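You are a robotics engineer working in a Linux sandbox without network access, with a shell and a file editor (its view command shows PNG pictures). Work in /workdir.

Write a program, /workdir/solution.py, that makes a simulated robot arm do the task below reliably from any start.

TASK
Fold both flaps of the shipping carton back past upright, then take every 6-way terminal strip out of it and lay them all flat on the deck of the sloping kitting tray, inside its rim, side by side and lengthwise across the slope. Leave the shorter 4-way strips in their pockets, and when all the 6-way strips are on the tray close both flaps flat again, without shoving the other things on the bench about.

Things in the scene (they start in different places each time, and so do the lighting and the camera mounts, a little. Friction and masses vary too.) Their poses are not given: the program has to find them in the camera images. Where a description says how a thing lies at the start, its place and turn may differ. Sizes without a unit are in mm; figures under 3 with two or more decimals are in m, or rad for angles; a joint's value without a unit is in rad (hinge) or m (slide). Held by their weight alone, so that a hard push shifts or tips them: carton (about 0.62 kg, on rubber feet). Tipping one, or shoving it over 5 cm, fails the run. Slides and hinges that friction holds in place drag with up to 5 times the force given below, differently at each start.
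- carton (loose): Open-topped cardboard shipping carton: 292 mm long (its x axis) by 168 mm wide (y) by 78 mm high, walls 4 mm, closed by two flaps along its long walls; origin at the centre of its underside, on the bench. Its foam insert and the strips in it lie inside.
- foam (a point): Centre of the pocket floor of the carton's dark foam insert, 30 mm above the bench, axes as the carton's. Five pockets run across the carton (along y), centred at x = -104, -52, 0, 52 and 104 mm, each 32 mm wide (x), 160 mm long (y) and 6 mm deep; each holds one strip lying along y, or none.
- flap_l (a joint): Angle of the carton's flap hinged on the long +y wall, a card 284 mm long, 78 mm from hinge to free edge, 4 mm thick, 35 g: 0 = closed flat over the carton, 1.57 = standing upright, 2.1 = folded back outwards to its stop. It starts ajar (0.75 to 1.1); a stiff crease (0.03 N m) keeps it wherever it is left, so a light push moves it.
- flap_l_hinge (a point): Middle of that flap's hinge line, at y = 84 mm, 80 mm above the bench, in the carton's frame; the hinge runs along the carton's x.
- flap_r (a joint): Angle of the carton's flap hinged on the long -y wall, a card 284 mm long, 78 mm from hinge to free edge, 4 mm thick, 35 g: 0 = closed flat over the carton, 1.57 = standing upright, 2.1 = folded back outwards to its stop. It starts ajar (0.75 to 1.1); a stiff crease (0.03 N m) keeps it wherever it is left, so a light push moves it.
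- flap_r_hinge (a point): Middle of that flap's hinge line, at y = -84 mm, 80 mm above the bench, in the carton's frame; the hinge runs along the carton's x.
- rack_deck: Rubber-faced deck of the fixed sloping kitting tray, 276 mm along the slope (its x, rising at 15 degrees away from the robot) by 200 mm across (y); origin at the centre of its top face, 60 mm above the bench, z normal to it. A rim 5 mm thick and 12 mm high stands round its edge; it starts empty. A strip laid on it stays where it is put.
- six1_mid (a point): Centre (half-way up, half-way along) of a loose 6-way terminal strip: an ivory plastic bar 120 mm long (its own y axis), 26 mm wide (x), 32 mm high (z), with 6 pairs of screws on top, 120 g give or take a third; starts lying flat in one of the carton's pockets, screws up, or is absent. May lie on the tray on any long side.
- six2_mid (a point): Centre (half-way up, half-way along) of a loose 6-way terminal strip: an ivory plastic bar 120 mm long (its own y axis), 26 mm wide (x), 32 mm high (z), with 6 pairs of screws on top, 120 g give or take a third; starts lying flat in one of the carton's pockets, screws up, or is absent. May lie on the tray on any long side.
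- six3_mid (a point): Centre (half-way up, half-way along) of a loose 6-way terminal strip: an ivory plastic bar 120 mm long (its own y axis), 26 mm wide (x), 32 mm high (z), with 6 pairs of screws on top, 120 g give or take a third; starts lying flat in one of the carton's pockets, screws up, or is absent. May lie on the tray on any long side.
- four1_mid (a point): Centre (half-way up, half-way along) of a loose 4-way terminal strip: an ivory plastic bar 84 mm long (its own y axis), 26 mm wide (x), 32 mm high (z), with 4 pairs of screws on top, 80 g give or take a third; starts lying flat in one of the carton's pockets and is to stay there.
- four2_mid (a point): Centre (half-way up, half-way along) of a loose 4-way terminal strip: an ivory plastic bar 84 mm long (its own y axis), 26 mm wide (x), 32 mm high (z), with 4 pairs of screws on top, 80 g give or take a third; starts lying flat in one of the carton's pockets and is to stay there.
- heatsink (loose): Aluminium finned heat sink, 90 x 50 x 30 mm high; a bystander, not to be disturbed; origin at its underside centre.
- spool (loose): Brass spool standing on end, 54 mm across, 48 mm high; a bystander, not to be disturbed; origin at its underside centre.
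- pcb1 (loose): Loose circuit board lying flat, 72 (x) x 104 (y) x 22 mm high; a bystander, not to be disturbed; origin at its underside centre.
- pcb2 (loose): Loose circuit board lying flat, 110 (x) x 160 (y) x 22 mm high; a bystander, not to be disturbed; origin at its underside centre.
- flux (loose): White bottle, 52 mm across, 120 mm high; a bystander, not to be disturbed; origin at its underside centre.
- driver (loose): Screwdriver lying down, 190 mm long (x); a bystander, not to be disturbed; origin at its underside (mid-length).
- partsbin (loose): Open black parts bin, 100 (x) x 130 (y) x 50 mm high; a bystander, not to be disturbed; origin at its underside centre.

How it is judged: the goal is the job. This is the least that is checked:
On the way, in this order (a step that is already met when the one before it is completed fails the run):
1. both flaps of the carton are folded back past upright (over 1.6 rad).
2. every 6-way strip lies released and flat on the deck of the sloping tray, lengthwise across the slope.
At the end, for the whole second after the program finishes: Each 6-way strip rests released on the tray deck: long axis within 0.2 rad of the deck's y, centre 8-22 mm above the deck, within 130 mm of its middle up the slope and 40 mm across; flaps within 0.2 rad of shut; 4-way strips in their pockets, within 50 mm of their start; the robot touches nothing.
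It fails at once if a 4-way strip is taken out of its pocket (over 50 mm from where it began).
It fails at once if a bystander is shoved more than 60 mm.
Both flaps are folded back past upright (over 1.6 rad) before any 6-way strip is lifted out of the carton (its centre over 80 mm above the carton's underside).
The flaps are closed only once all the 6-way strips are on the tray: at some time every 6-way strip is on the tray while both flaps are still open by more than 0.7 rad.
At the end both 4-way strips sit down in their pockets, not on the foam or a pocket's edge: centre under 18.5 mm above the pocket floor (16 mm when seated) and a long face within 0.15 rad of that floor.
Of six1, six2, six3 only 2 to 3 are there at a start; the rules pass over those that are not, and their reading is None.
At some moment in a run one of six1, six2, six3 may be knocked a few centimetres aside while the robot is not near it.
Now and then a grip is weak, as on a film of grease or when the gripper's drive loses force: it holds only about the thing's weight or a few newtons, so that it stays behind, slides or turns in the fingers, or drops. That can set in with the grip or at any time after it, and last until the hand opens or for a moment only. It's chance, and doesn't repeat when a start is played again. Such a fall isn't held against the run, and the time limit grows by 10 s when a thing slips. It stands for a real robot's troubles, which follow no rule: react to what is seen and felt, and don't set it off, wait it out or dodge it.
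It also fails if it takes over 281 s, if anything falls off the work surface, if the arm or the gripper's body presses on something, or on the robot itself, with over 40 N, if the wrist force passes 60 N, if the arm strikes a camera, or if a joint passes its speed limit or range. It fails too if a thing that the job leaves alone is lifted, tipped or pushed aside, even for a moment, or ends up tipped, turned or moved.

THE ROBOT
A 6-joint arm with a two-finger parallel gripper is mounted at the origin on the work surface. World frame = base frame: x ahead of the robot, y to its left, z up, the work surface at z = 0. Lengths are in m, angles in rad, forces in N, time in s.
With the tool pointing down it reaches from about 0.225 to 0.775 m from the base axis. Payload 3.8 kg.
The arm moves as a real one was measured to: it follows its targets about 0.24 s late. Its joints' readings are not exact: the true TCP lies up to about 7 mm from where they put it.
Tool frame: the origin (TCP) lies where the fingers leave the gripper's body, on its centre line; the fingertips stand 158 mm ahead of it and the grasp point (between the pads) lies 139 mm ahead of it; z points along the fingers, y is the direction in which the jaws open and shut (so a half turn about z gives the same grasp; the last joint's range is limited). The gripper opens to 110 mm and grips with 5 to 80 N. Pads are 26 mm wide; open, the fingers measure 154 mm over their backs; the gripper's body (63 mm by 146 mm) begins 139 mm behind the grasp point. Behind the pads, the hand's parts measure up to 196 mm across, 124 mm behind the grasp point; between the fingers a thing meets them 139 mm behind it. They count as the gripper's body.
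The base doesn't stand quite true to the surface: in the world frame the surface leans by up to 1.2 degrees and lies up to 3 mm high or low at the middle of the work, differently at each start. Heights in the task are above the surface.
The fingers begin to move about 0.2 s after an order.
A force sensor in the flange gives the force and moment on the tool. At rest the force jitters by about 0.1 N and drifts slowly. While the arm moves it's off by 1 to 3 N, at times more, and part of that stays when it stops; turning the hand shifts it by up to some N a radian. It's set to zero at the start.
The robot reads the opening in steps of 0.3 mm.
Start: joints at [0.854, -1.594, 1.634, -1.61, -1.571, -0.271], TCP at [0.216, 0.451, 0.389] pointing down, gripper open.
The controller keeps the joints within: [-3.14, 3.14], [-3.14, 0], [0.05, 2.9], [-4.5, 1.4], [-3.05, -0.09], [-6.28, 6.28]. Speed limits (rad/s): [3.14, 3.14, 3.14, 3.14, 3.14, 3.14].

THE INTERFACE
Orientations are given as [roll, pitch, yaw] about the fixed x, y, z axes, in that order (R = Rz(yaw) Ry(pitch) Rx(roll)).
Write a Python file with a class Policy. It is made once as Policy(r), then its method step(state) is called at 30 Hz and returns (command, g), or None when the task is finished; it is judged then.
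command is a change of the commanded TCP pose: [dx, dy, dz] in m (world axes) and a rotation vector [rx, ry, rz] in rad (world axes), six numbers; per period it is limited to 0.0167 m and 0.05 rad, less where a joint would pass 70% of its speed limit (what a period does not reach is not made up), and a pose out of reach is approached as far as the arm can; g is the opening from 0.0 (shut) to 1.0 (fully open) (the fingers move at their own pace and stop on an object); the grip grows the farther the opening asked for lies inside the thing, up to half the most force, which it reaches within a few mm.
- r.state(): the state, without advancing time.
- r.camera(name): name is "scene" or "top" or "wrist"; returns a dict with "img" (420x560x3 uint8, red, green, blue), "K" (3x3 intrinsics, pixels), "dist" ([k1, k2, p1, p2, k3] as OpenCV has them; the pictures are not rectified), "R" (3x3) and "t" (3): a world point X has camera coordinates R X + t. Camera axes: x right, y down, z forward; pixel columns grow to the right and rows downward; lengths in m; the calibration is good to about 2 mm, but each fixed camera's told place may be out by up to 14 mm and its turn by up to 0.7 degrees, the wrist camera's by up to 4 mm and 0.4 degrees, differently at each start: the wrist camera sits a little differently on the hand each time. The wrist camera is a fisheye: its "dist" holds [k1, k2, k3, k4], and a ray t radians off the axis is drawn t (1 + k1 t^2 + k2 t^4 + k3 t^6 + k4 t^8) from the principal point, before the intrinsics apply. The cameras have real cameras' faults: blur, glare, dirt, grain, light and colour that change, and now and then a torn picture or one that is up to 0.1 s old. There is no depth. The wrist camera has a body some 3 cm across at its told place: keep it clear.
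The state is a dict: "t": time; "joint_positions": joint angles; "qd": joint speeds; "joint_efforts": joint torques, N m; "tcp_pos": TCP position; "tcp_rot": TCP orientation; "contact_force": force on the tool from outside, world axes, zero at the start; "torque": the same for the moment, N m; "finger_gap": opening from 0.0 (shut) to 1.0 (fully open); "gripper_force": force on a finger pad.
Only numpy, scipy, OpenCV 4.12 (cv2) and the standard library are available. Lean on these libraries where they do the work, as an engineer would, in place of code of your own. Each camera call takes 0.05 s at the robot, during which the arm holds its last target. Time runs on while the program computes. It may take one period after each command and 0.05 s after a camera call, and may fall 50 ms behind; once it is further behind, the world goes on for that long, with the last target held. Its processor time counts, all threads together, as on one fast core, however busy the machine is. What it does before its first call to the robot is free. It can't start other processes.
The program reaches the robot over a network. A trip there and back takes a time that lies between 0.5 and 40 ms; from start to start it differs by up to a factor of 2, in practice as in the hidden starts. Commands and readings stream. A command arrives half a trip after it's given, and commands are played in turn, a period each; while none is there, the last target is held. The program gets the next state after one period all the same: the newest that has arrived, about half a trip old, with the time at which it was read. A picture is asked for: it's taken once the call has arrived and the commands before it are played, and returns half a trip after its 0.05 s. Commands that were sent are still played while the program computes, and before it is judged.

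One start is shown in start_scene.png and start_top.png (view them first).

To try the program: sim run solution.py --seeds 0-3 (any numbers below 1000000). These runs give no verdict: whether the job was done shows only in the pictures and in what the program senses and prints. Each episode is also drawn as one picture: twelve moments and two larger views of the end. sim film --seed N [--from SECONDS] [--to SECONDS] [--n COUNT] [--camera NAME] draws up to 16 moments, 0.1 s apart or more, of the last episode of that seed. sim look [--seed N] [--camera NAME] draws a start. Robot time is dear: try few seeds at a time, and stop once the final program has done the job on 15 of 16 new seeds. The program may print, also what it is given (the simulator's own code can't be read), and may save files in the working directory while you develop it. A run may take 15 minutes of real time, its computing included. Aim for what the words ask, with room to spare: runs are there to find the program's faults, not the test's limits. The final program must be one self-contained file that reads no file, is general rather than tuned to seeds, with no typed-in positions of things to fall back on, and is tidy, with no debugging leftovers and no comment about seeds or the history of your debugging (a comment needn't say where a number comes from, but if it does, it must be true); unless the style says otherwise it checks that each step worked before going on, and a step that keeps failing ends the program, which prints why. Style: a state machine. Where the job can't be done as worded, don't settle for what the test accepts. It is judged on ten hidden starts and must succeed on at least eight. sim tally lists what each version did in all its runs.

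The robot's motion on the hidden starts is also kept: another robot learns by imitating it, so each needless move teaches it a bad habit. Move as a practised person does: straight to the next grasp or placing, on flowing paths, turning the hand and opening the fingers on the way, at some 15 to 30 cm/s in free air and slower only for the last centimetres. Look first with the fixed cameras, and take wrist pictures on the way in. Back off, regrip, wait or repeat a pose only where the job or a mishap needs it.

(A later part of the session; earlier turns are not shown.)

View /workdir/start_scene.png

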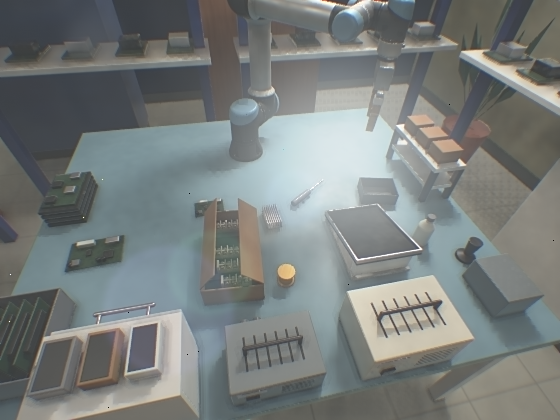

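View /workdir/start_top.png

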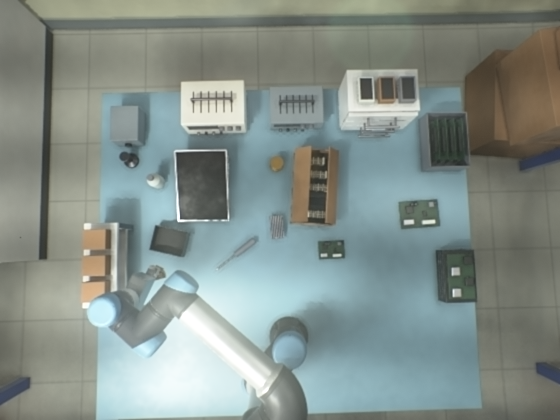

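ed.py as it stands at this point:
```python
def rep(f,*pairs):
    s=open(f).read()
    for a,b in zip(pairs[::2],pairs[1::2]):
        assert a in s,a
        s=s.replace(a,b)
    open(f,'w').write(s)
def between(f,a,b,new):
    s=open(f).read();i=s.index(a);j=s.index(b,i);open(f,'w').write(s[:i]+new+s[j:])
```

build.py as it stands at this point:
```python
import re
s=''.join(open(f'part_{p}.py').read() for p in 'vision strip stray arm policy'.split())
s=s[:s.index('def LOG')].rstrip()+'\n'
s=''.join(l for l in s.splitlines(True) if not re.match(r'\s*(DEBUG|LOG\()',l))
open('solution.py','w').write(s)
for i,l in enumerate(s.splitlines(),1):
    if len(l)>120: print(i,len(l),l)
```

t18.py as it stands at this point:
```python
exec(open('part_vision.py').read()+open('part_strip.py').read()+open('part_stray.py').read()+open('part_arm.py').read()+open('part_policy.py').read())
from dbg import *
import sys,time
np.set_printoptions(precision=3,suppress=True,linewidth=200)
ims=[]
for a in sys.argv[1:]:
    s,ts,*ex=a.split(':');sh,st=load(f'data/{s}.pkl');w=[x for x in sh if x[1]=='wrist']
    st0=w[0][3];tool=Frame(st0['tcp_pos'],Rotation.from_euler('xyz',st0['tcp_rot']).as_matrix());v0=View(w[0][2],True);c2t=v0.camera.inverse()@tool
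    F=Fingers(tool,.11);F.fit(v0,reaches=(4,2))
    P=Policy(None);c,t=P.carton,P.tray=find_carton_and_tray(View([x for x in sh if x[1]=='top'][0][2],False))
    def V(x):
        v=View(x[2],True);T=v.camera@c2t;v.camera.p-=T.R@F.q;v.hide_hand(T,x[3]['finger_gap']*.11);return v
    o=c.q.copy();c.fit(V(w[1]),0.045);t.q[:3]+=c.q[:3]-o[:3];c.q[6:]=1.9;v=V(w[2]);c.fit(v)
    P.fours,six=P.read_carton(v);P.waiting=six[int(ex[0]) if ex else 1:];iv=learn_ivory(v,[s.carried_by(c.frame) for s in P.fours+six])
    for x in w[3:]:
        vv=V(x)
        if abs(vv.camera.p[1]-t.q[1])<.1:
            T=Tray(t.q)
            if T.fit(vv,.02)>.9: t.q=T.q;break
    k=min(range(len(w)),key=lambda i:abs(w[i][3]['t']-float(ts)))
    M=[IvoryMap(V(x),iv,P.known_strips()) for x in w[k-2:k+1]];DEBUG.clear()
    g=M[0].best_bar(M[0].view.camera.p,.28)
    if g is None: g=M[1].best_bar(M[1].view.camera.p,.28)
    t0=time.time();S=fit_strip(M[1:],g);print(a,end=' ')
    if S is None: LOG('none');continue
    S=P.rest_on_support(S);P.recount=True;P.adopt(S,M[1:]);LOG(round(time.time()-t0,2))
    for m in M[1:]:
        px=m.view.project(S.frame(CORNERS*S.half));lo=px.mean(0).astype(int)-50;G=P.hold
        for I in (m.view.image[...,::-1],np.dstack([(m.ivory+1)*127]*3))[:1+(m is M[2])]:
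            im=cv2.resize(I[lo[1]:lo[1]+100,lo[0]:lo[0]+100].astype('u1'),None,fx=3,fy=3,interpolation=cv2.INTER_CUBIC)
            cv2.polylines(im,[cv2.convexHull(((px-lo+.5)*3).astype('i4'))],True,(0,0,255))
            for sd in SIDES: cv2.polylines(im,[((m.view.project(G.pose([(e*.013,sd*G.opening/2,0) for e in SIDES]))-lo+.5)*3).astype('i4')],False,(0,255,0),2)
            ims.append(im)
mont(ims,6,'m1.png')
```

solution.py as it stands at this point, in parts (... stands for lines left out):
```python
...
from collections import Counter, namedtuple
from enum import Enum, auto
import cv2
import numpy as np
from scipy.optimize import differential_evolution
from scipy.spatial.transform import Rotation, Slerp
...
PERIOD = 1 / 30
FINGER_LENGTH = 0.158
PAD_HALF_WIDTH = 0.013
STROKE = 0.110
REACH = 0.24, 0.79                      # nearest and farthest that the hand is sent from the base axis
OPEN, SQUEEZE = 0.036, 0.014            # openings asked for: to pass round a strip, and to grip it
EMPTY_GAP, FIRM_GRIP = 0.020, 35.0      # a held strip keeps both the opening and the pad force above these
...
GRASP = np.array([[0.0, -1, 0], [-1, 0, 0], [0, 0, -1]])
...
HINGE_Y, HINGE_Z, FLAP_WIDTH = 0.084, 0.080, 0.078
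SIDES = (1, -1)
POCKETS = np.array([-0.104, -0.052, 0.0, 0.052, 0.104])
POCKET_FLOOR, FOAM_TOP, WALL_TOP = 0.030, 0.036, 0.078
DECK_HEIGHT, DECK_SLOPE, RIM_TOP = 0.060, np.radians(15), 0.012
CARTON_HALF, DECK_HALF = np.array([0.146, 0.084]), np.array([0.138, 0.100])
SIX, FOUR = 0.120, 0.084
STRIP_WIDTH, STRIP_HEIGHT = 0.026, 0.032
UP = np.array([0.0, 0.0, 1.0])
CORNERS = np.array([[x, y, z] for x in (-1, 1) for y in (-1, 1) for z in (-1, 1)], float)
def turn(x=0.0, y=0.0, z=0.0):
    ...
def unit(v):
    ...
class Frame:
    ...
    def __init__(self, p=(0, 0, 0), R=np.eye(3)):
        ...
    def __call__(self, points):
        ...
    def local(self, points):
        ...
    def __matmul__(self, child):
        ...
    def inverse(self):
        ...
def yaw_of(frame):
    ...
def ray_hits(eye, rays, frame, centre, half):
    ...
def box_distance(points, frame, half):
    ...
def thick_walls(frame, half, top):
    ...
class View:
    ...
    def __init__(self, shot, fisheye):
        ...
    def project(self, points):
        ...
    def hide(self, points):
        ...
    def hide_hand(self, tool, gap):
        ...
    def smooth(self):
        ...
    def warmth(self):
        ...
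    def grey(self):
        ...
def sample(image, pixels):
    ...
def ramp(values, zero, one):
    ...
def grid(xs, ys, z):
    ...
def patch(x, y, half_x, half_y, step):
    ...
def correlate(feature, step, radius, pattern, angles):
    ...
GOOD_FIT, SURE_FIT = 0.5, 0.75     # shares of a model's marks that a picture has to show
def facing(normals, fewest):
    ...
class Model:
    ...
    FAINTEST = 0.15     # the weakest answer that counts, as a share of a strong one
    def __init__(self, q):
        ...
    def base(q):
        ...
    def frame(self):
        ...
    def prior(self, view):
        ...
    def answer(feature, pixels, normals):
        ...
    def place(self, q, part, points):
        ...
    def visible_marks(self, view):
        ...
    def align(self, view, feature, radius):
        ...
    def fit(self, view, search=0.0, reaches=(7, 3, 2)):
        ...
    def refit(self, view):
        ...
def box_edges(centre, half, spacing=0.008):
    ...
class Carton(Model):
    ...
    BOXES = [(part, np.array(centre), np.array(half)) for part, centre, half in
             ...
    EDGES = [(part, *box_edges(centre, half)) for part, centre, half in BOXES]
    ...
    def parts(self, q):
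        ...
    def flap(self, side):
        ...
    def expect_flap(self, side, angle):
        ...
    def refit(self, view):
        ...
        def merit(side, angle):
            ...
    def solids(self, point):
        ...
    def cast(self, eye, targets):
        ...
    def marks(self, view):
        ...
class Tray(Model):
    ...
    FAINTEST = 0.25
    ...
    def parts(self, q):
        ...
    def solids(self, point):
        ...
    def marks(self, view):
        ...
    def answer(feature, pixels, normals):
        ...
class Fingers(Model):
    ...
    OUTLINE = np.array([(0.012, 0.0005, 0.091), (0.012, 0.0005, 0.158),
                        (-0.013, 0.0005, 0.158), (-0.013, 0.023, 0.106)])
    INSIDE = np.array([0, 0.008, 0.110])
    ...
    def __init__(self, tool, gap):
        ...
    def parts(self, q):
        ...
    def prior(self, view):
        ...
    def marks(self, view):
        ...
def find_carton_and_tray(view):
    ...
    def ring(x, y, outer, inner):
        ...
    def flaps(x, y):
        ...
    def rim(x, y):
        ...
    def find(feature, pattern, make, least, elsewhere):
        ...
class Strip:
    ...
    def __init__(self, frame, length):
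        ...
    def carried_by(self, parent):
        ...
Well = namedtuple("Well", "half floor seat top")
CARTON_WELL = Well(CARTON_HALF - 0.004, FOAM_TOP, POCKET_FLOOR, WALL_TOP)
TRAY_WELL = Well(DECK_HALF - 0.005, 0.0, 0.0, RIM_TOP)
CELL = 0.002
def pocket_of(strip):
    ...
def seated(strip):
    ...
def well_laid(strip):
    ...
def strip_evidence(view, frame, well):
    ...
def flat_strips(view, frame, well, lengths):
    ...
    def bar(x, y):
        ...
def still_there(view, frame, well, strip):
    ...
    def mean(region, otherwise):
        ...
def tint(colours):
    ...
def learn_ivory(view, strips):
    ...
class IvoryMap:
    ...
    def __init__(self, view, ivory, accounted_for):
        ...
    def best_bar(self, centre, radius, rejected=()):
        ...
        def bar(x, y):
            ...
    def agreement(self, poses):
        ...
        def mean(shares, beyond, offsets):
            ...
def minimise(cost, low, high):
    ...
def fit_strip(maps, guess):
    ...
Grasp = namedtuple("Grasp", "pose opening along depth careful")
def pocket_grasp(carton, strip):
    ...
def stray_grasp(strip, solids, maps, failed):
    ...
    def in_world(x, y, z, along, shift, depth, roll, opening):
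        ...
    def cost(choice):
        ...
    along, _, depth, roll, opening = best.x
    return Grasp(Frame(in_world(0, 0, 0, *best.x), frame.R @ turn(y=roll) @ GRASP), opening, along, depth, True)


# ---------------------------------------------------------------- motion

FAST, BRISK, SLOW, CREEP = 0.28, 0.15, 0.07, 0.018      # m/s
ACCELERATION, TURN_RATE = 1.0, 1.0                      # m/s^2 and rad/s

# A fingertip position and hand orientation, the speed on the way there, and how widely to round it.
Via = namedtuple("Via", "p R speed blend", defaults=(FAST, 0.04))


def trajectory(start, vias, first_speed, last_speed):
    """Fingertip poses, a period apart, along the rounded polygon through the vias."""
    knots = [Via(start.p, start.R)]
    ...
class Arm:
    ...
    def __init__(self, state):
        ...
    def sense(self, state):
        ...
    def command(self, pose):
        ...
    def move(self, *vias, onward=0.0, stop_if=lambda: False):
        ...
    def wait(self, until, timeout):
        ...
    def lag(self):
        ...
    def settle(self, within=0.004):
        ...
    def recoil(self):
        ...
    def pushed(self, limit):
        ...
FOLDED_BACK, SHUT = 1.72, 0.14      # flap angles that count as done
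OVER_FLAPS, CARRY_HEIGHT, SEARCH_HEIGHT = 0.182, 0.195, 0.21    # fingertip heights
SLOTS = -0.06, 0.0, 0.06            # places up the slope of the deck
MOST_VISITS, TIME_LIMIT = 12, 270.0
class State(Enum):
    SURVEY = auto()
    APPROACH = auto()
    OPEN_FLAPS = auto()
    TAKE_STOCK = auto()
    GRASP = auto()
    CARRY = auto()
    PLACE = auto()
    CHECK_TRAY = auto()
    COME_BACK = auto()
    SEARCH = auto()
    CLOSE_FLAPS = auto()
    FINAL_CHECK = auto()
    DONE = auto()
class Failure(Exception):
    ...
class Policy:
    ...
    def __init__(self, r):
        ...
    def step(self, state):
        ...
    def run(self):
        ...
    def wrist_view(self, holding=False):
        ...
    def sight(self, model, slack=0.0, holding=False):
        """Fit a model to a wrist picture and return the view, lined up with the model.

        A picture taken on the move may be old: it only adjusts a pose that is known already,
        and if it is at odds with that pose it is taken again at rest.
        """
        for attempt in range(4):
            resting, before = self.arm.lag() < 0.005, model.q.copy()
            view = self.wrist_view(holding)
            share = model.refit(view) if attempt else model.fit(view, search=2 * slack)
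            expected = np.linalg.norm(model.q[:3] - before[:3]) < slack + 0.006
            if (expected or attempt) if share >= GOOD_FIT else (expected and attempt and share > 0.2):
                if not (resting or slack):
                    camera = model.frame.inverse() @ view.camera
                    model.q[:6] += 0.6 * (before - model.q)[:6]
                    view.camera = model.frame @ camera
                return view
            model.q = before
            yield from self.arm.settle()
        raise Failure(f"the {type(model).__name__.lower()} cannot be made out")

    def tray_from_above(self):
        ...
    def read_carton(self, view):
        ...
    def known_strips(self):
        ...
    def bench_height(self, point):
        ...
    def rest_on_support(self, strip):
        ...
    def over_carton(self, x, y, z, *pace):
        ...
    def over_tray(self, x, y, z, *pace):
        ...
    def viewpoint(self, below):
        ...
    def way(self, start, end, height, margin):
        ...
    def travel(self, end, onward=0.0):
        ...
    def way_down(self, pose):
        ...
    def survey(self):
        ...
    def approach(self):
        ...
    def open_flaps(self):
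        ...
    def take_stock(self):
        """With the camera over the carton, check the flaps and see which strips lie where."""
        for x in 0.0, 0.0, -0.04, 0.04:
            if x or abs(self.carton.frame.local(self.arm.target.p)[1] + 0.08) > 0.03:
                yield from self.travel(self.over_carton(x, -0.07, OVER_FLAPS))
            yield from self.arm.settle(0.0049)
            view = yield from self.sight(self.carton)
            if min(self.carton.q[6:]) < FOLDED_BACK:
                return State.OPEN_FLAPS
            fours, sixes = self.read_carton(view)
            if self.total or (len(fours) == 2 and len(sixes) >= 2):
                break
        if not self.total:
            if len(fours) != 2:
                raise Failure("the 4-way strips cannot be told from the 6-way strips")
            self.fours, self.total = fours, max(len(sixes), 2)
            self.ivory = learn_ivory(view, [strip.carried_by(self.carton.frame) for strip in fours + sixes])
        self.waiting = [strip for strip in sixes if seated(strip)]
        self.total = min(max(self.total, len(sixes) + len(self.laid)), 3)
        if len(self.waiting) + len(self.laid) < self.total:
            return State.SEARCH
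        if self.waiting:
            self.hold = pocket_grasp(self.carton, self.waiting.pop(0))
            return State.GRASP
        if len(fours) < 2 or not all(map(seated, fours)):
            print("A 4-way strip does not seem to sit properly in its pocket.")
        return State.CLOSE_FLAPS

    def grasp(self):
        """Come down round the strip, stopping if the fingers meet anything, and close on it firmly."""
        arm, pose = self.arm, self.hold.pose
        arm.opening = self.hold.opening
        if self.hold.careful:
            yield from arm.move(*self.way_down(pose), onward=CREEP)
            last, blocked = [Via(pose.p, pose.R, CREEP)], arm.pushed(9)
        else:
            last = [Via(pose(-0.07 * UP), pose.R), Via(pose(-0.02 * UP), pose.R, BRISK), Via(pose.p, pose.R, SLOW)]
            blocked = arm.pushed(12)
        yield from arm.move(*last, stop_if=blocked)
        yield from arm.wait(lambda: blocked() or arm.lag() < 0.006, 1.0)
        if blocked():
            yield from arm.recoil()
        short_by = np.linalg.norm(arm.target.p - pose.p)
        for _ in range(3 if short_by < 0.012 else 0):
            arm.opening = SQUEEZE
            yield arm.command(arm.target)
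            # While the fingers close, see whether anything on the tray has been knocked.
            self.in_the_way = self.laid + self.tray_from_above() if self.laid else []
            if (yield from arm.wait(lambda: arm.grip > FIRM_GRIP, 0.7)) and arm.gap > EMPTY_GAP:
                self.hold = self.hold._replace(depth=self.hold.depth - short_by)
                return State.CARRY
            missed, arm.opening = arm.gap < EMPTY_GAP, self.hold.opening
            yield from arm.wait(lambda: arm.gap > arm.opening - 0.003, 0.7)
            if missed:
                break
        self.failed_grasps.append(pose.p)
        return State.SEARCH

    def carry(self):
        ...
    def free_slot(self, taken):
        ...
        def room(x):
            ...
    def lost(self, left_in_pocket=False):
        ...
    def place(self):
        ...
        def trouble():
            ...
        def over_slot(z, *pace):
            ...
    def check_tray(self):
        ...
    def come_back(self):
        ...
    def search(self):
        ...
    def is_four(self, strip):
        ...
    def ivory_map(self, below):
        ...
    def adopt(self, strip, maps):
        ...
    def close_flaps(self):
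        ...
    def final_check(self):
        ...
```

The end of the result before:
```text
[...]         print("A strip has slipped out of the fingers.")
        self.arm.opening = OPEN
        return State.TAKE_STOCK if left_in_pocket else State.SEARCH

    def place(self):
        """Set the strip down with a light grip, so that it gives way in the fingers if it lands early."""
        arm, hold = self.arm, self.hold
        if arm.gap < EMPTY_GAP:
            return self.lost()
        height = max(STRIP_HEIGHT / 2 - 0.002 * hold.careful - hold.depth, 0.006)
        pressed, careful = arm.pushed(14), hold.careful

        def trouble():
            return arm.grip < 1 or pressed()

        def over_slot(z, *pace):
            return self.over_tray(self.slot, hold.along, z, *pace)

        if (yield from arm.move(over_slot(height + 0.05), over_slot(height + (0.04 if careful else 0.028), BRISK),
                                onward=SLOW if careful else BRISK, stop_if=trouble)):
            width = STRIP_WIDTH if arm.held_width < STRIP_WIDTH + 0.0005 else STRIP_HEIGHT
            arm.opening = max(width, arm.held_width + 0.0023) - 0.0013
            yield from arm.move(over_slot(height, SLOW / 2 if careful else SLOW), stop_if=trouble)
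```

```bash
cd /workdir && python3 - <<'E'
from ed import *
rep('part_policy.py',
"""            if (expected or attempt) if share >= GOOD_FIT else (expected and attempt and share > 0.2):
""","""            good, passable = share >= GOOD_FIT, expected and share > 0.2
            if (good and expected) or (attempt > 0 and (good or passable)):
""","self.arm.lag() < 0.005, model","self.arm.lag() < AT_REST, model","settle(0.0049)","settle(AT_REST)",
"        if self.waiting:\n            self.hold","        if self.waiting:\n            self.hold",
"self.in_the_way = self.laid + self.tray_from_above() if self.laid else []","self.in_the_way = (self.laid + self.tray_from_above()) if self.laid else []")
rep('part_arm.py',"# m/s^2 and rad/s\n","# m/s^2 and rad/s\nAT_REST = 0.005                                         # this near to its target the arm has all but stopped\n")
E
python3 build.py; md5sum solution.py; sim run solution.py --seeds 200-203 | tee final1.txt
```

```text
0deadea8145b607bf81d36aadf1e051d  solution.py
seed 200: ran (32.72 s, 0.08 s of it while the program computed)
  peaks (forces smoothed over 0.04 s; joint_speed as a share of its limit): {'wrist_N': 8.28, 'joint_speed': 0.26}
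  printed:
    Done: 3 six-way strips lie on the tray and the carton is closed.
seed 201: ran (28.76 s, 0.08 s of it while the program computed)
  peaks (forces smoothed over 0.04 s; joint_speed as a share of its limit): {'wrist_N': 10.42, 'joint_speed': 0.28}
  printed:
    Done: 2 six-way strips lie on the tray and the carton is closed.
seed 202: ran (34.33 s, 0.09 s of it while the program computed)
  peaks (forces smoothed over 0.04 s; joint_speed as a share of its limit): {'wrist_N': 6.65, 'joint_speed': 0.28}
  printed:
    Done: 3 six-way strips lie on the tray and the carton is closed.
seed 203: ran (35.28 s, 0.08 s of it while the program computed)
  peaks (forces smoothed over 0.04 s; joint_speed as a share of its limit): {'wrist_N': 10.06, 'joint_speed': 0.27}
  printed:
    Done: 3 six-way strips lie on the tray and the carton is closed.
seed 200 drawn, picture: /workdir/pics/film_70_200.png
seed 201 drawn, picture: /workdir/pics/film_70_201.png
seed 202 drawn, picture: /workdir/pics/film_70_202.png
seed 203 drawn, picture: /workdir/pics/film_70_203.png
4 run
```

```bash
cd /workdir && cat > verify.py <<'E'
import re,sys,subprocess,cv2,numpy as np
txt=''.join(open(f).read() for f in sys.argv[1:]);rows=[]
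for s,T in re.findall(r'seed (\d+): \w+.*?\(([\d.]+) s',txt):
    film=cv2.imread(re.search(rf'seed {s} drawn, picture: (\S+)',txt)[1]);T=float(T)
    o=subprocess.run(f'sim film --seed {s} --from {T-6.0:.1f} --to {T-5.9:.1f} --n 1 --camera wrist',shell=True,capture_output=True,text=True).stdout
    p=cv2.imread(re.search(r'picture: (\S+)',o)[1]);print(s,p.shape,film.shape)
    h,w=p.shape[:2]
    w=h*4//3;a=cv2.resize(p[int(.2*h):int(.65*h),int(.3*w):int(.7*w)],(300,260),interpolation=cv2.INTER_CUBIC)
    b=cv2.resize(film[675+100:675+330,600+150:600+470],(362,260),interpolation=cv2.INTER_CUBIC)
    c=cv2.resize(film[675+130:675+330,200:400],(260,260),interpolation=cv2.INTER_CUBIC)
    r=np.hstack([a,c,b]);cv2.putText(r,s,(5,22),0,.8,(0,0,255),2);rows.append(r)
if len(rows)%2: rows.append(rows[0]*0)
cv2.imwrite('m1.png',np.vstack([np.hstack(rows[i:i+2]) for i in range(0,len(rows),2)]))
E
python3 verify.py final1.txt
```

View /workdir/m1.png

```text
200 (450, 1200, 3) (1125, 1200, 3)
201 (450, 1200, 3) (1125, 1200, 3)
202 (450, 1200, 3) (1125, 1200, 3)
203 (450, 1200, 3) (1125, 1200, 3)
```

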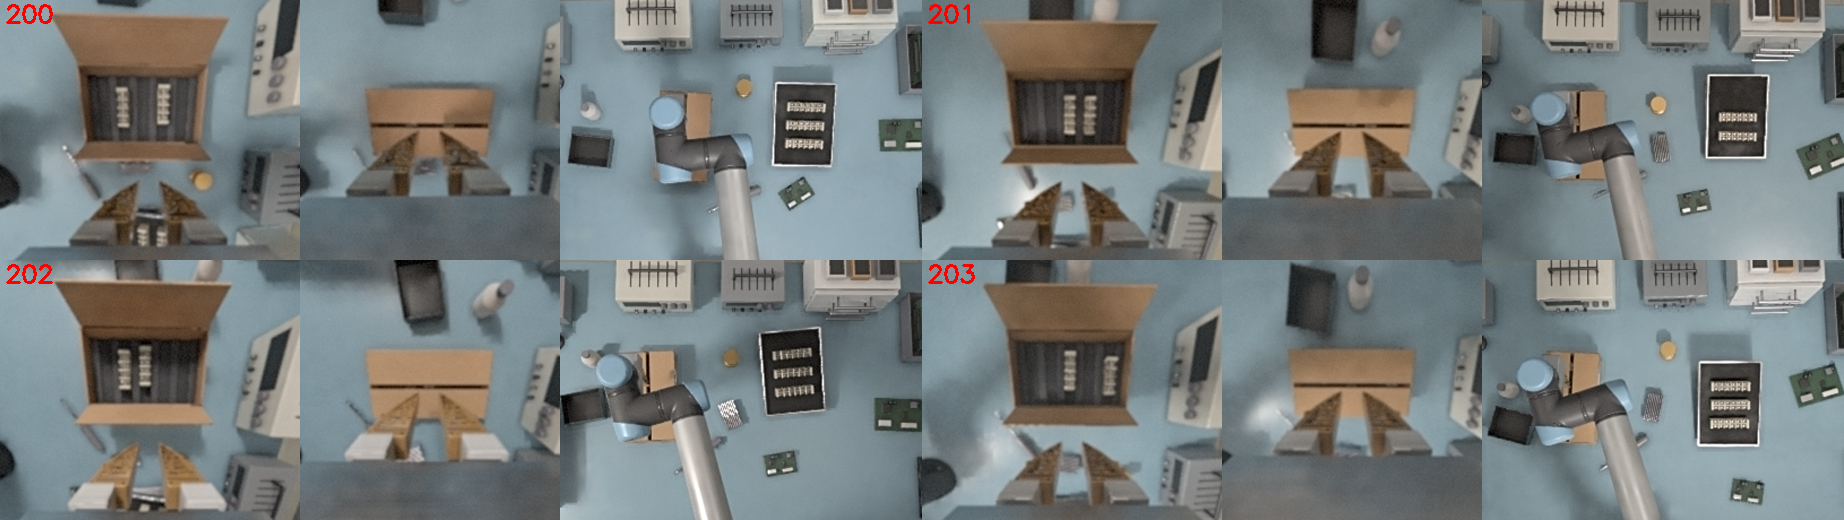

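```bash
cd /workdir && sim run solution.py --seeds 204-209 > final2.txt; grep -v "drawn\|printed" final2.txt | sed 's/(forces.*limit)//'; python3 verify.py final2.txt >/dev/null
```

View /workdir/m1.png

```text
seed 204: ran (32.62 s, 0.08 s of it while the program computed)
  peaks : {'wrist_N': 9.16, 'joint_speed': 0.26}
    Done: 3 six-way strips lie on the tray and the carton is closed.
seed 205: ran (27.92 s, 0.08 s of it while the program computed)
  peaks : {'wrist_N': 6.42, 'joint_speed': 0.26}
    Done: 2 six-way strips lie on the tray and the carton is closed.
seed 206: ran (26.97 s, 0.08 s of it while the program computed)
  peaks : {'wrist_N': 17.45, 'joint_speed': 0.3}
    Done: 2 six-way strips lie on the tray and the carton is closed.
seed 207: ran (25.63 s, 0.08 s of it while the program computed)
  peaks : {'wrist_N': 24.53, 'joint_speed': 0.27}
    Done: 2 six-way strips lie on the tray and the carton is closed.
seed 208: ran (48.78 s, 0.22 s of it while the program computed)
  peaks : {'wrist_N': 6.42, 'joint_speed': 0.26}
    Done: 3 six-way strips lie on the tray and the carton is closed.
seed 209: ran (37.25 s, 0.07 s of it while the program computed)
  peaks : {'wrist_N': 6.94, 'joint_speed': 0.27}
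    Done: 3 six-way strips lie on the tray and the carton is closed.
6 run
```

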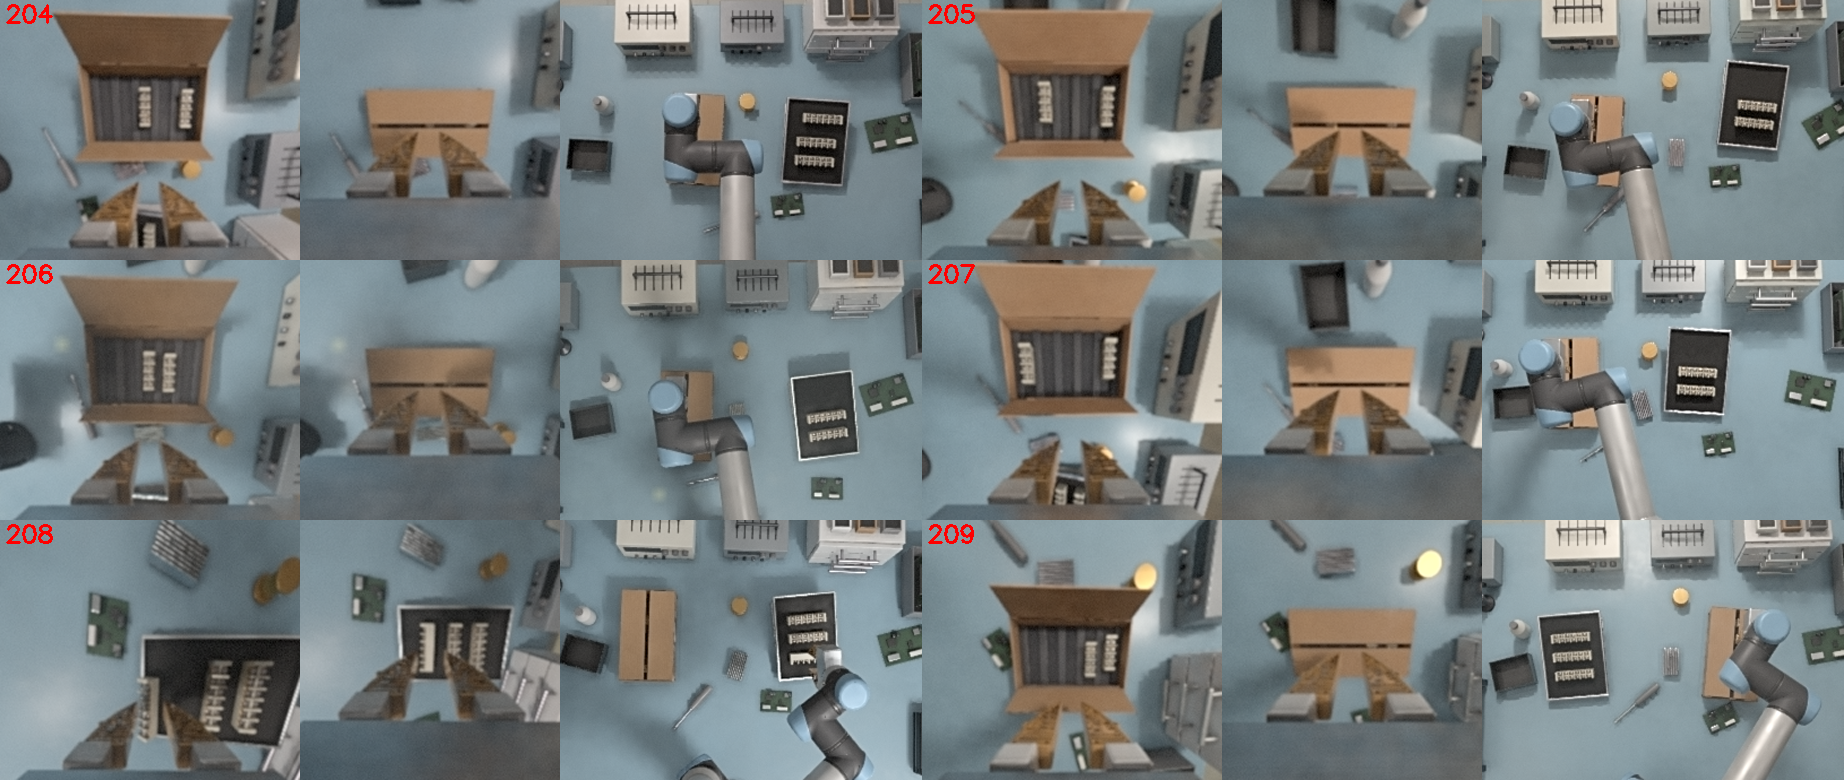

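```bash
cd /workdir && sim film --seed 208 --from 26 --to 41 --n 12 --camera top; cp $(ls -t pics/part*208.png | head -1) m2.png; sim run solution.py --seeds 210-215 > final3.txt; grep -v "drawn\|printed" final3.txt | sed 's/(forces.*limit)//'; python3 verify.py final3.txt >/dev/null; sim tally | tail -4; md5sum solution.py
```

View /workdir/m2.png

View /workdir/m1.png

```text
picture: /workdir/pics/part_11_208.png
seed 210: ran (38.98 s, 0.07 s of it while the program computed)
  peaks : {'wrist_N': 11.8, 'joint_speed': 0.33}
    Done: 3 six-way strips lie on the tray and the carton is closed.
seed 211: ran (31.99 s, 0.08 s of it while the program computed)
  peaks : {'wrist_N': 7.52, 'joint_speed': 0.28}
    Done: 3 six-way strips lie on the tray and the carton is closed.
seed 212: ran (36.23 s, 0.09 s of it while the program computed)
  peaks : {'wrist_N': 14.5, 'joint_speed': 0.32}
    Done: 3 six-way strips lie on the tray and the carton is closed.
seed 213: ran (37.87 s, 0.18 s of it while the program computed)
  peaks : {'wrist_N': 7.1, 'joint_speed': 0.28}
    Done: 3 six-way strips lie on the tray and the carton is closed.
seed 214: ran (28.97 s, 0.07 s of it while the program computed)
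  peaks : {'wrist_N': 40.71, 'joint_speed': 0.33}
    Stopped in CHECK_TRAY: the tray cannot be made out.
seed 215: ran (27.04 s, 0.07 s of it while the program computed)
  peaks : {'wrist_N': 10.04, 'joint_speed': 0.27}
    Done: 2 six-way strips lie on the tray and the carton is closed.
6 run
version 10, dev.py: 8 runs, on seeds 40-47; peak wrist force 63 N, highest fall 118 mm, largest shift of a thing to be left alone 298 mm
version 11, dev.py: 5 runs, on seeds 41-42,44,50-51; peak wrist force 22 N, highest fall 82 mm, largest shift of a thing to be left alone 34 mm
version 12, dev.py: 4 runs, on seeds 60-63; peak wrist force 27 N, highest fall 3 mm, largest shift of a thing to be left alone 0 mm
version 13, solution.py as it stands: 16 runs, on seeds 200-215; peak wrist force 41 N, highest fall 3 mm, largest shift of a thing to be left alone 2 mm
0deadea8145b607bf81d36aadf1e051d  solution.py
```

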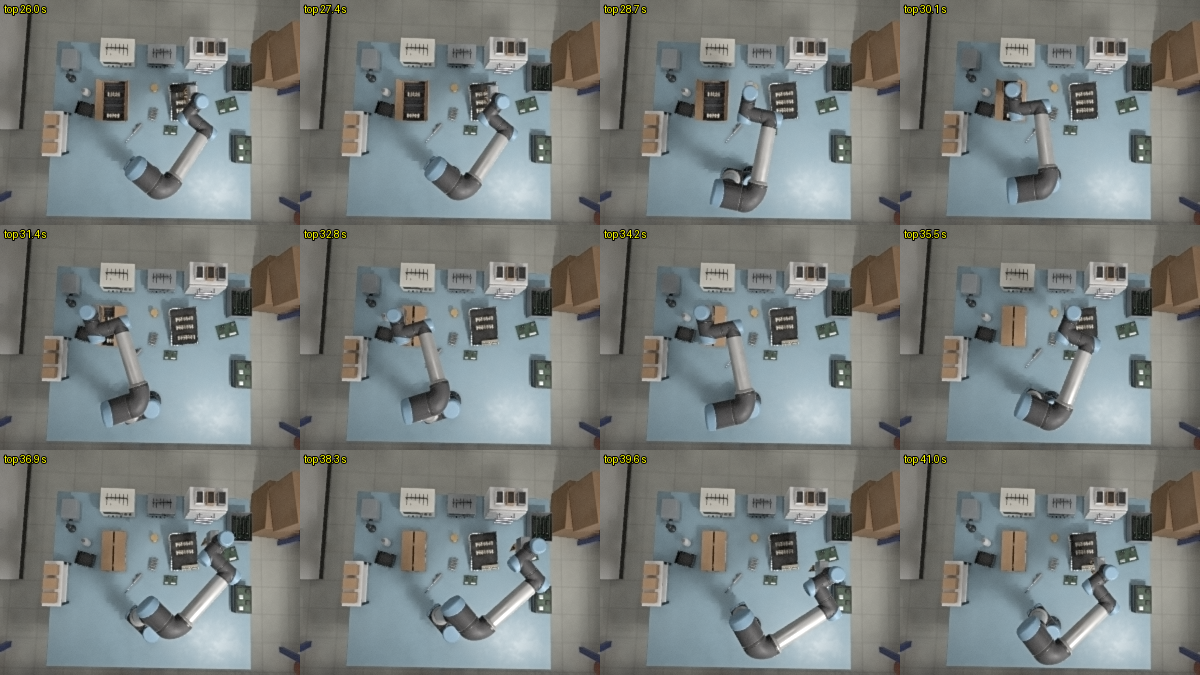

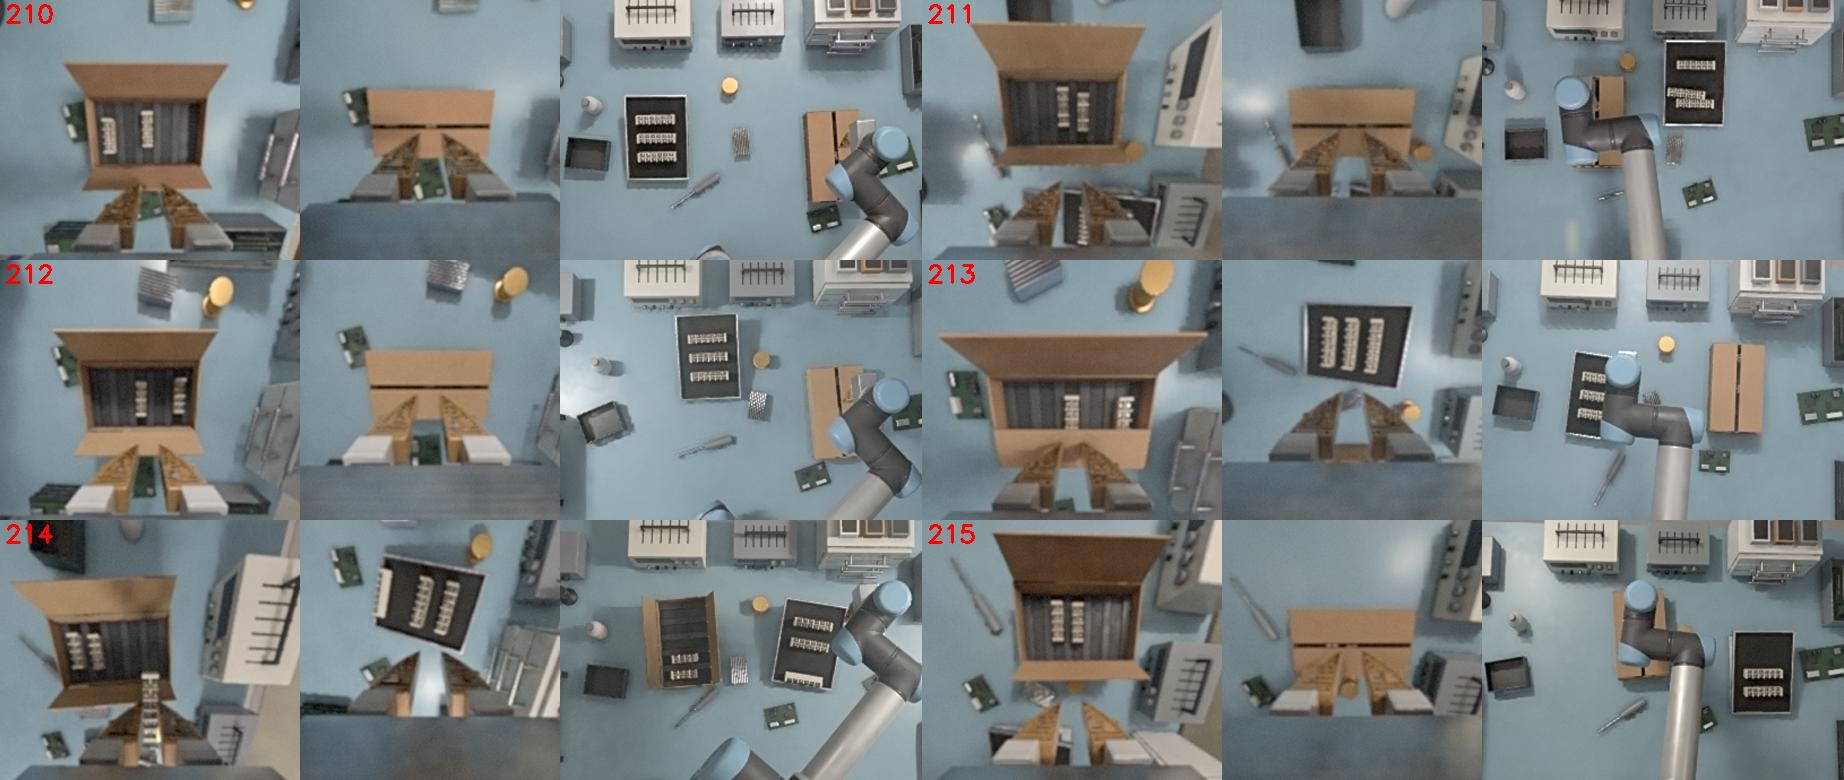

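```bash
cd /workdir && sim film --seed 211 --from 32.4 --to 32.9 --n 1 --camera top; cp $(ls -t pics/part*211.png | head -1) a211.png; sim film --seed 211 --from 24 --to 32 --n 9 --camera top; cp $(ls -t pics/part*211.png | head -1) b211.png; sim film --seed 214 --from 12 --to 29 --n 16 --camera wrist; cp $(ls -t pics/part*214.png | head -1) m2.png
python3 - <<'E'
import cv2,numpy as np,glob
f=cv2.imread(glob.glob('/workdir/pics/film_*_211.png')[0])[675:,600:]
g=cv2.imread(glob.glob('/workdir/pics/film_*_204.png')[0])[675:,600:]
h=cv2.imread(glob.glob('/workdir/pics/film_*_214.png')[0])[675:,600:]
up=lambda a:cv2.resize(a,None,fx=7,fy=7,interpolation=cv2.INTER_CUBIC)
cv2.imwrite('m1.png',np.hstack([up(f[125:225,300:380]),up(g[175:275,337:417]),up(h[160:260,330:410])]))
E
```

View /workdir/m1.png

View /workdir/m2.png

```text
picture: /workdir/pics/part_18_211.png
picture: /workdir/pics/part_19_211.png
picture: /workdir/pics/part_20_214.png
```

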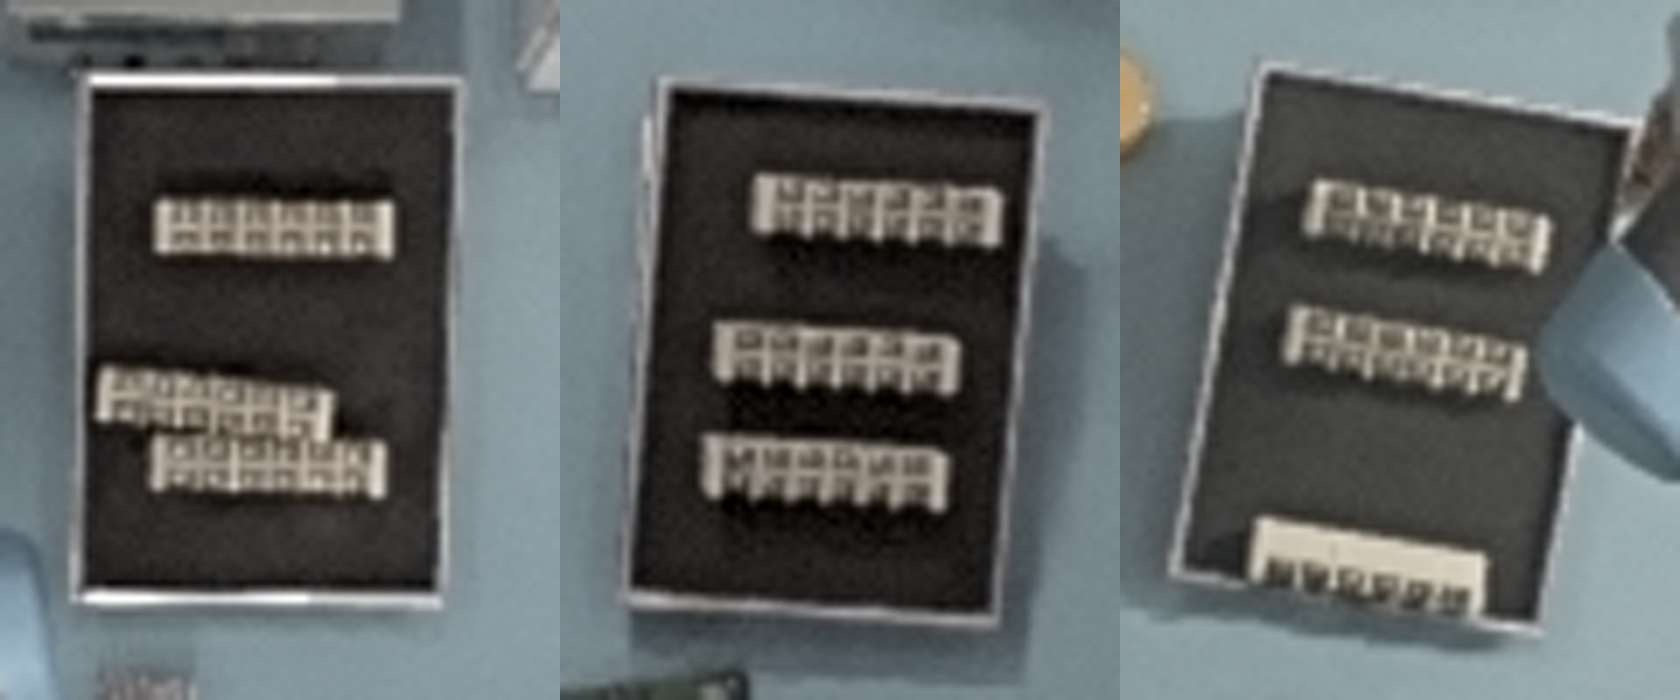

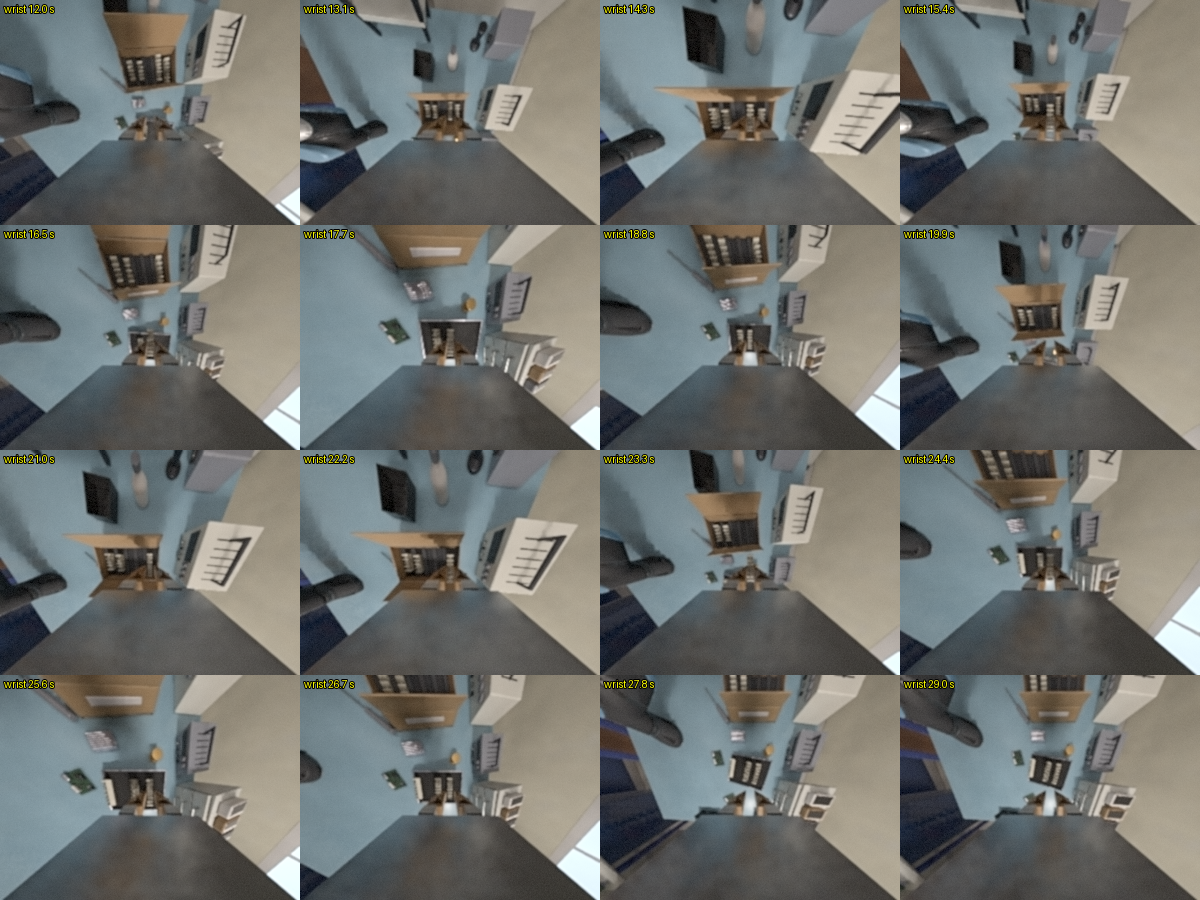

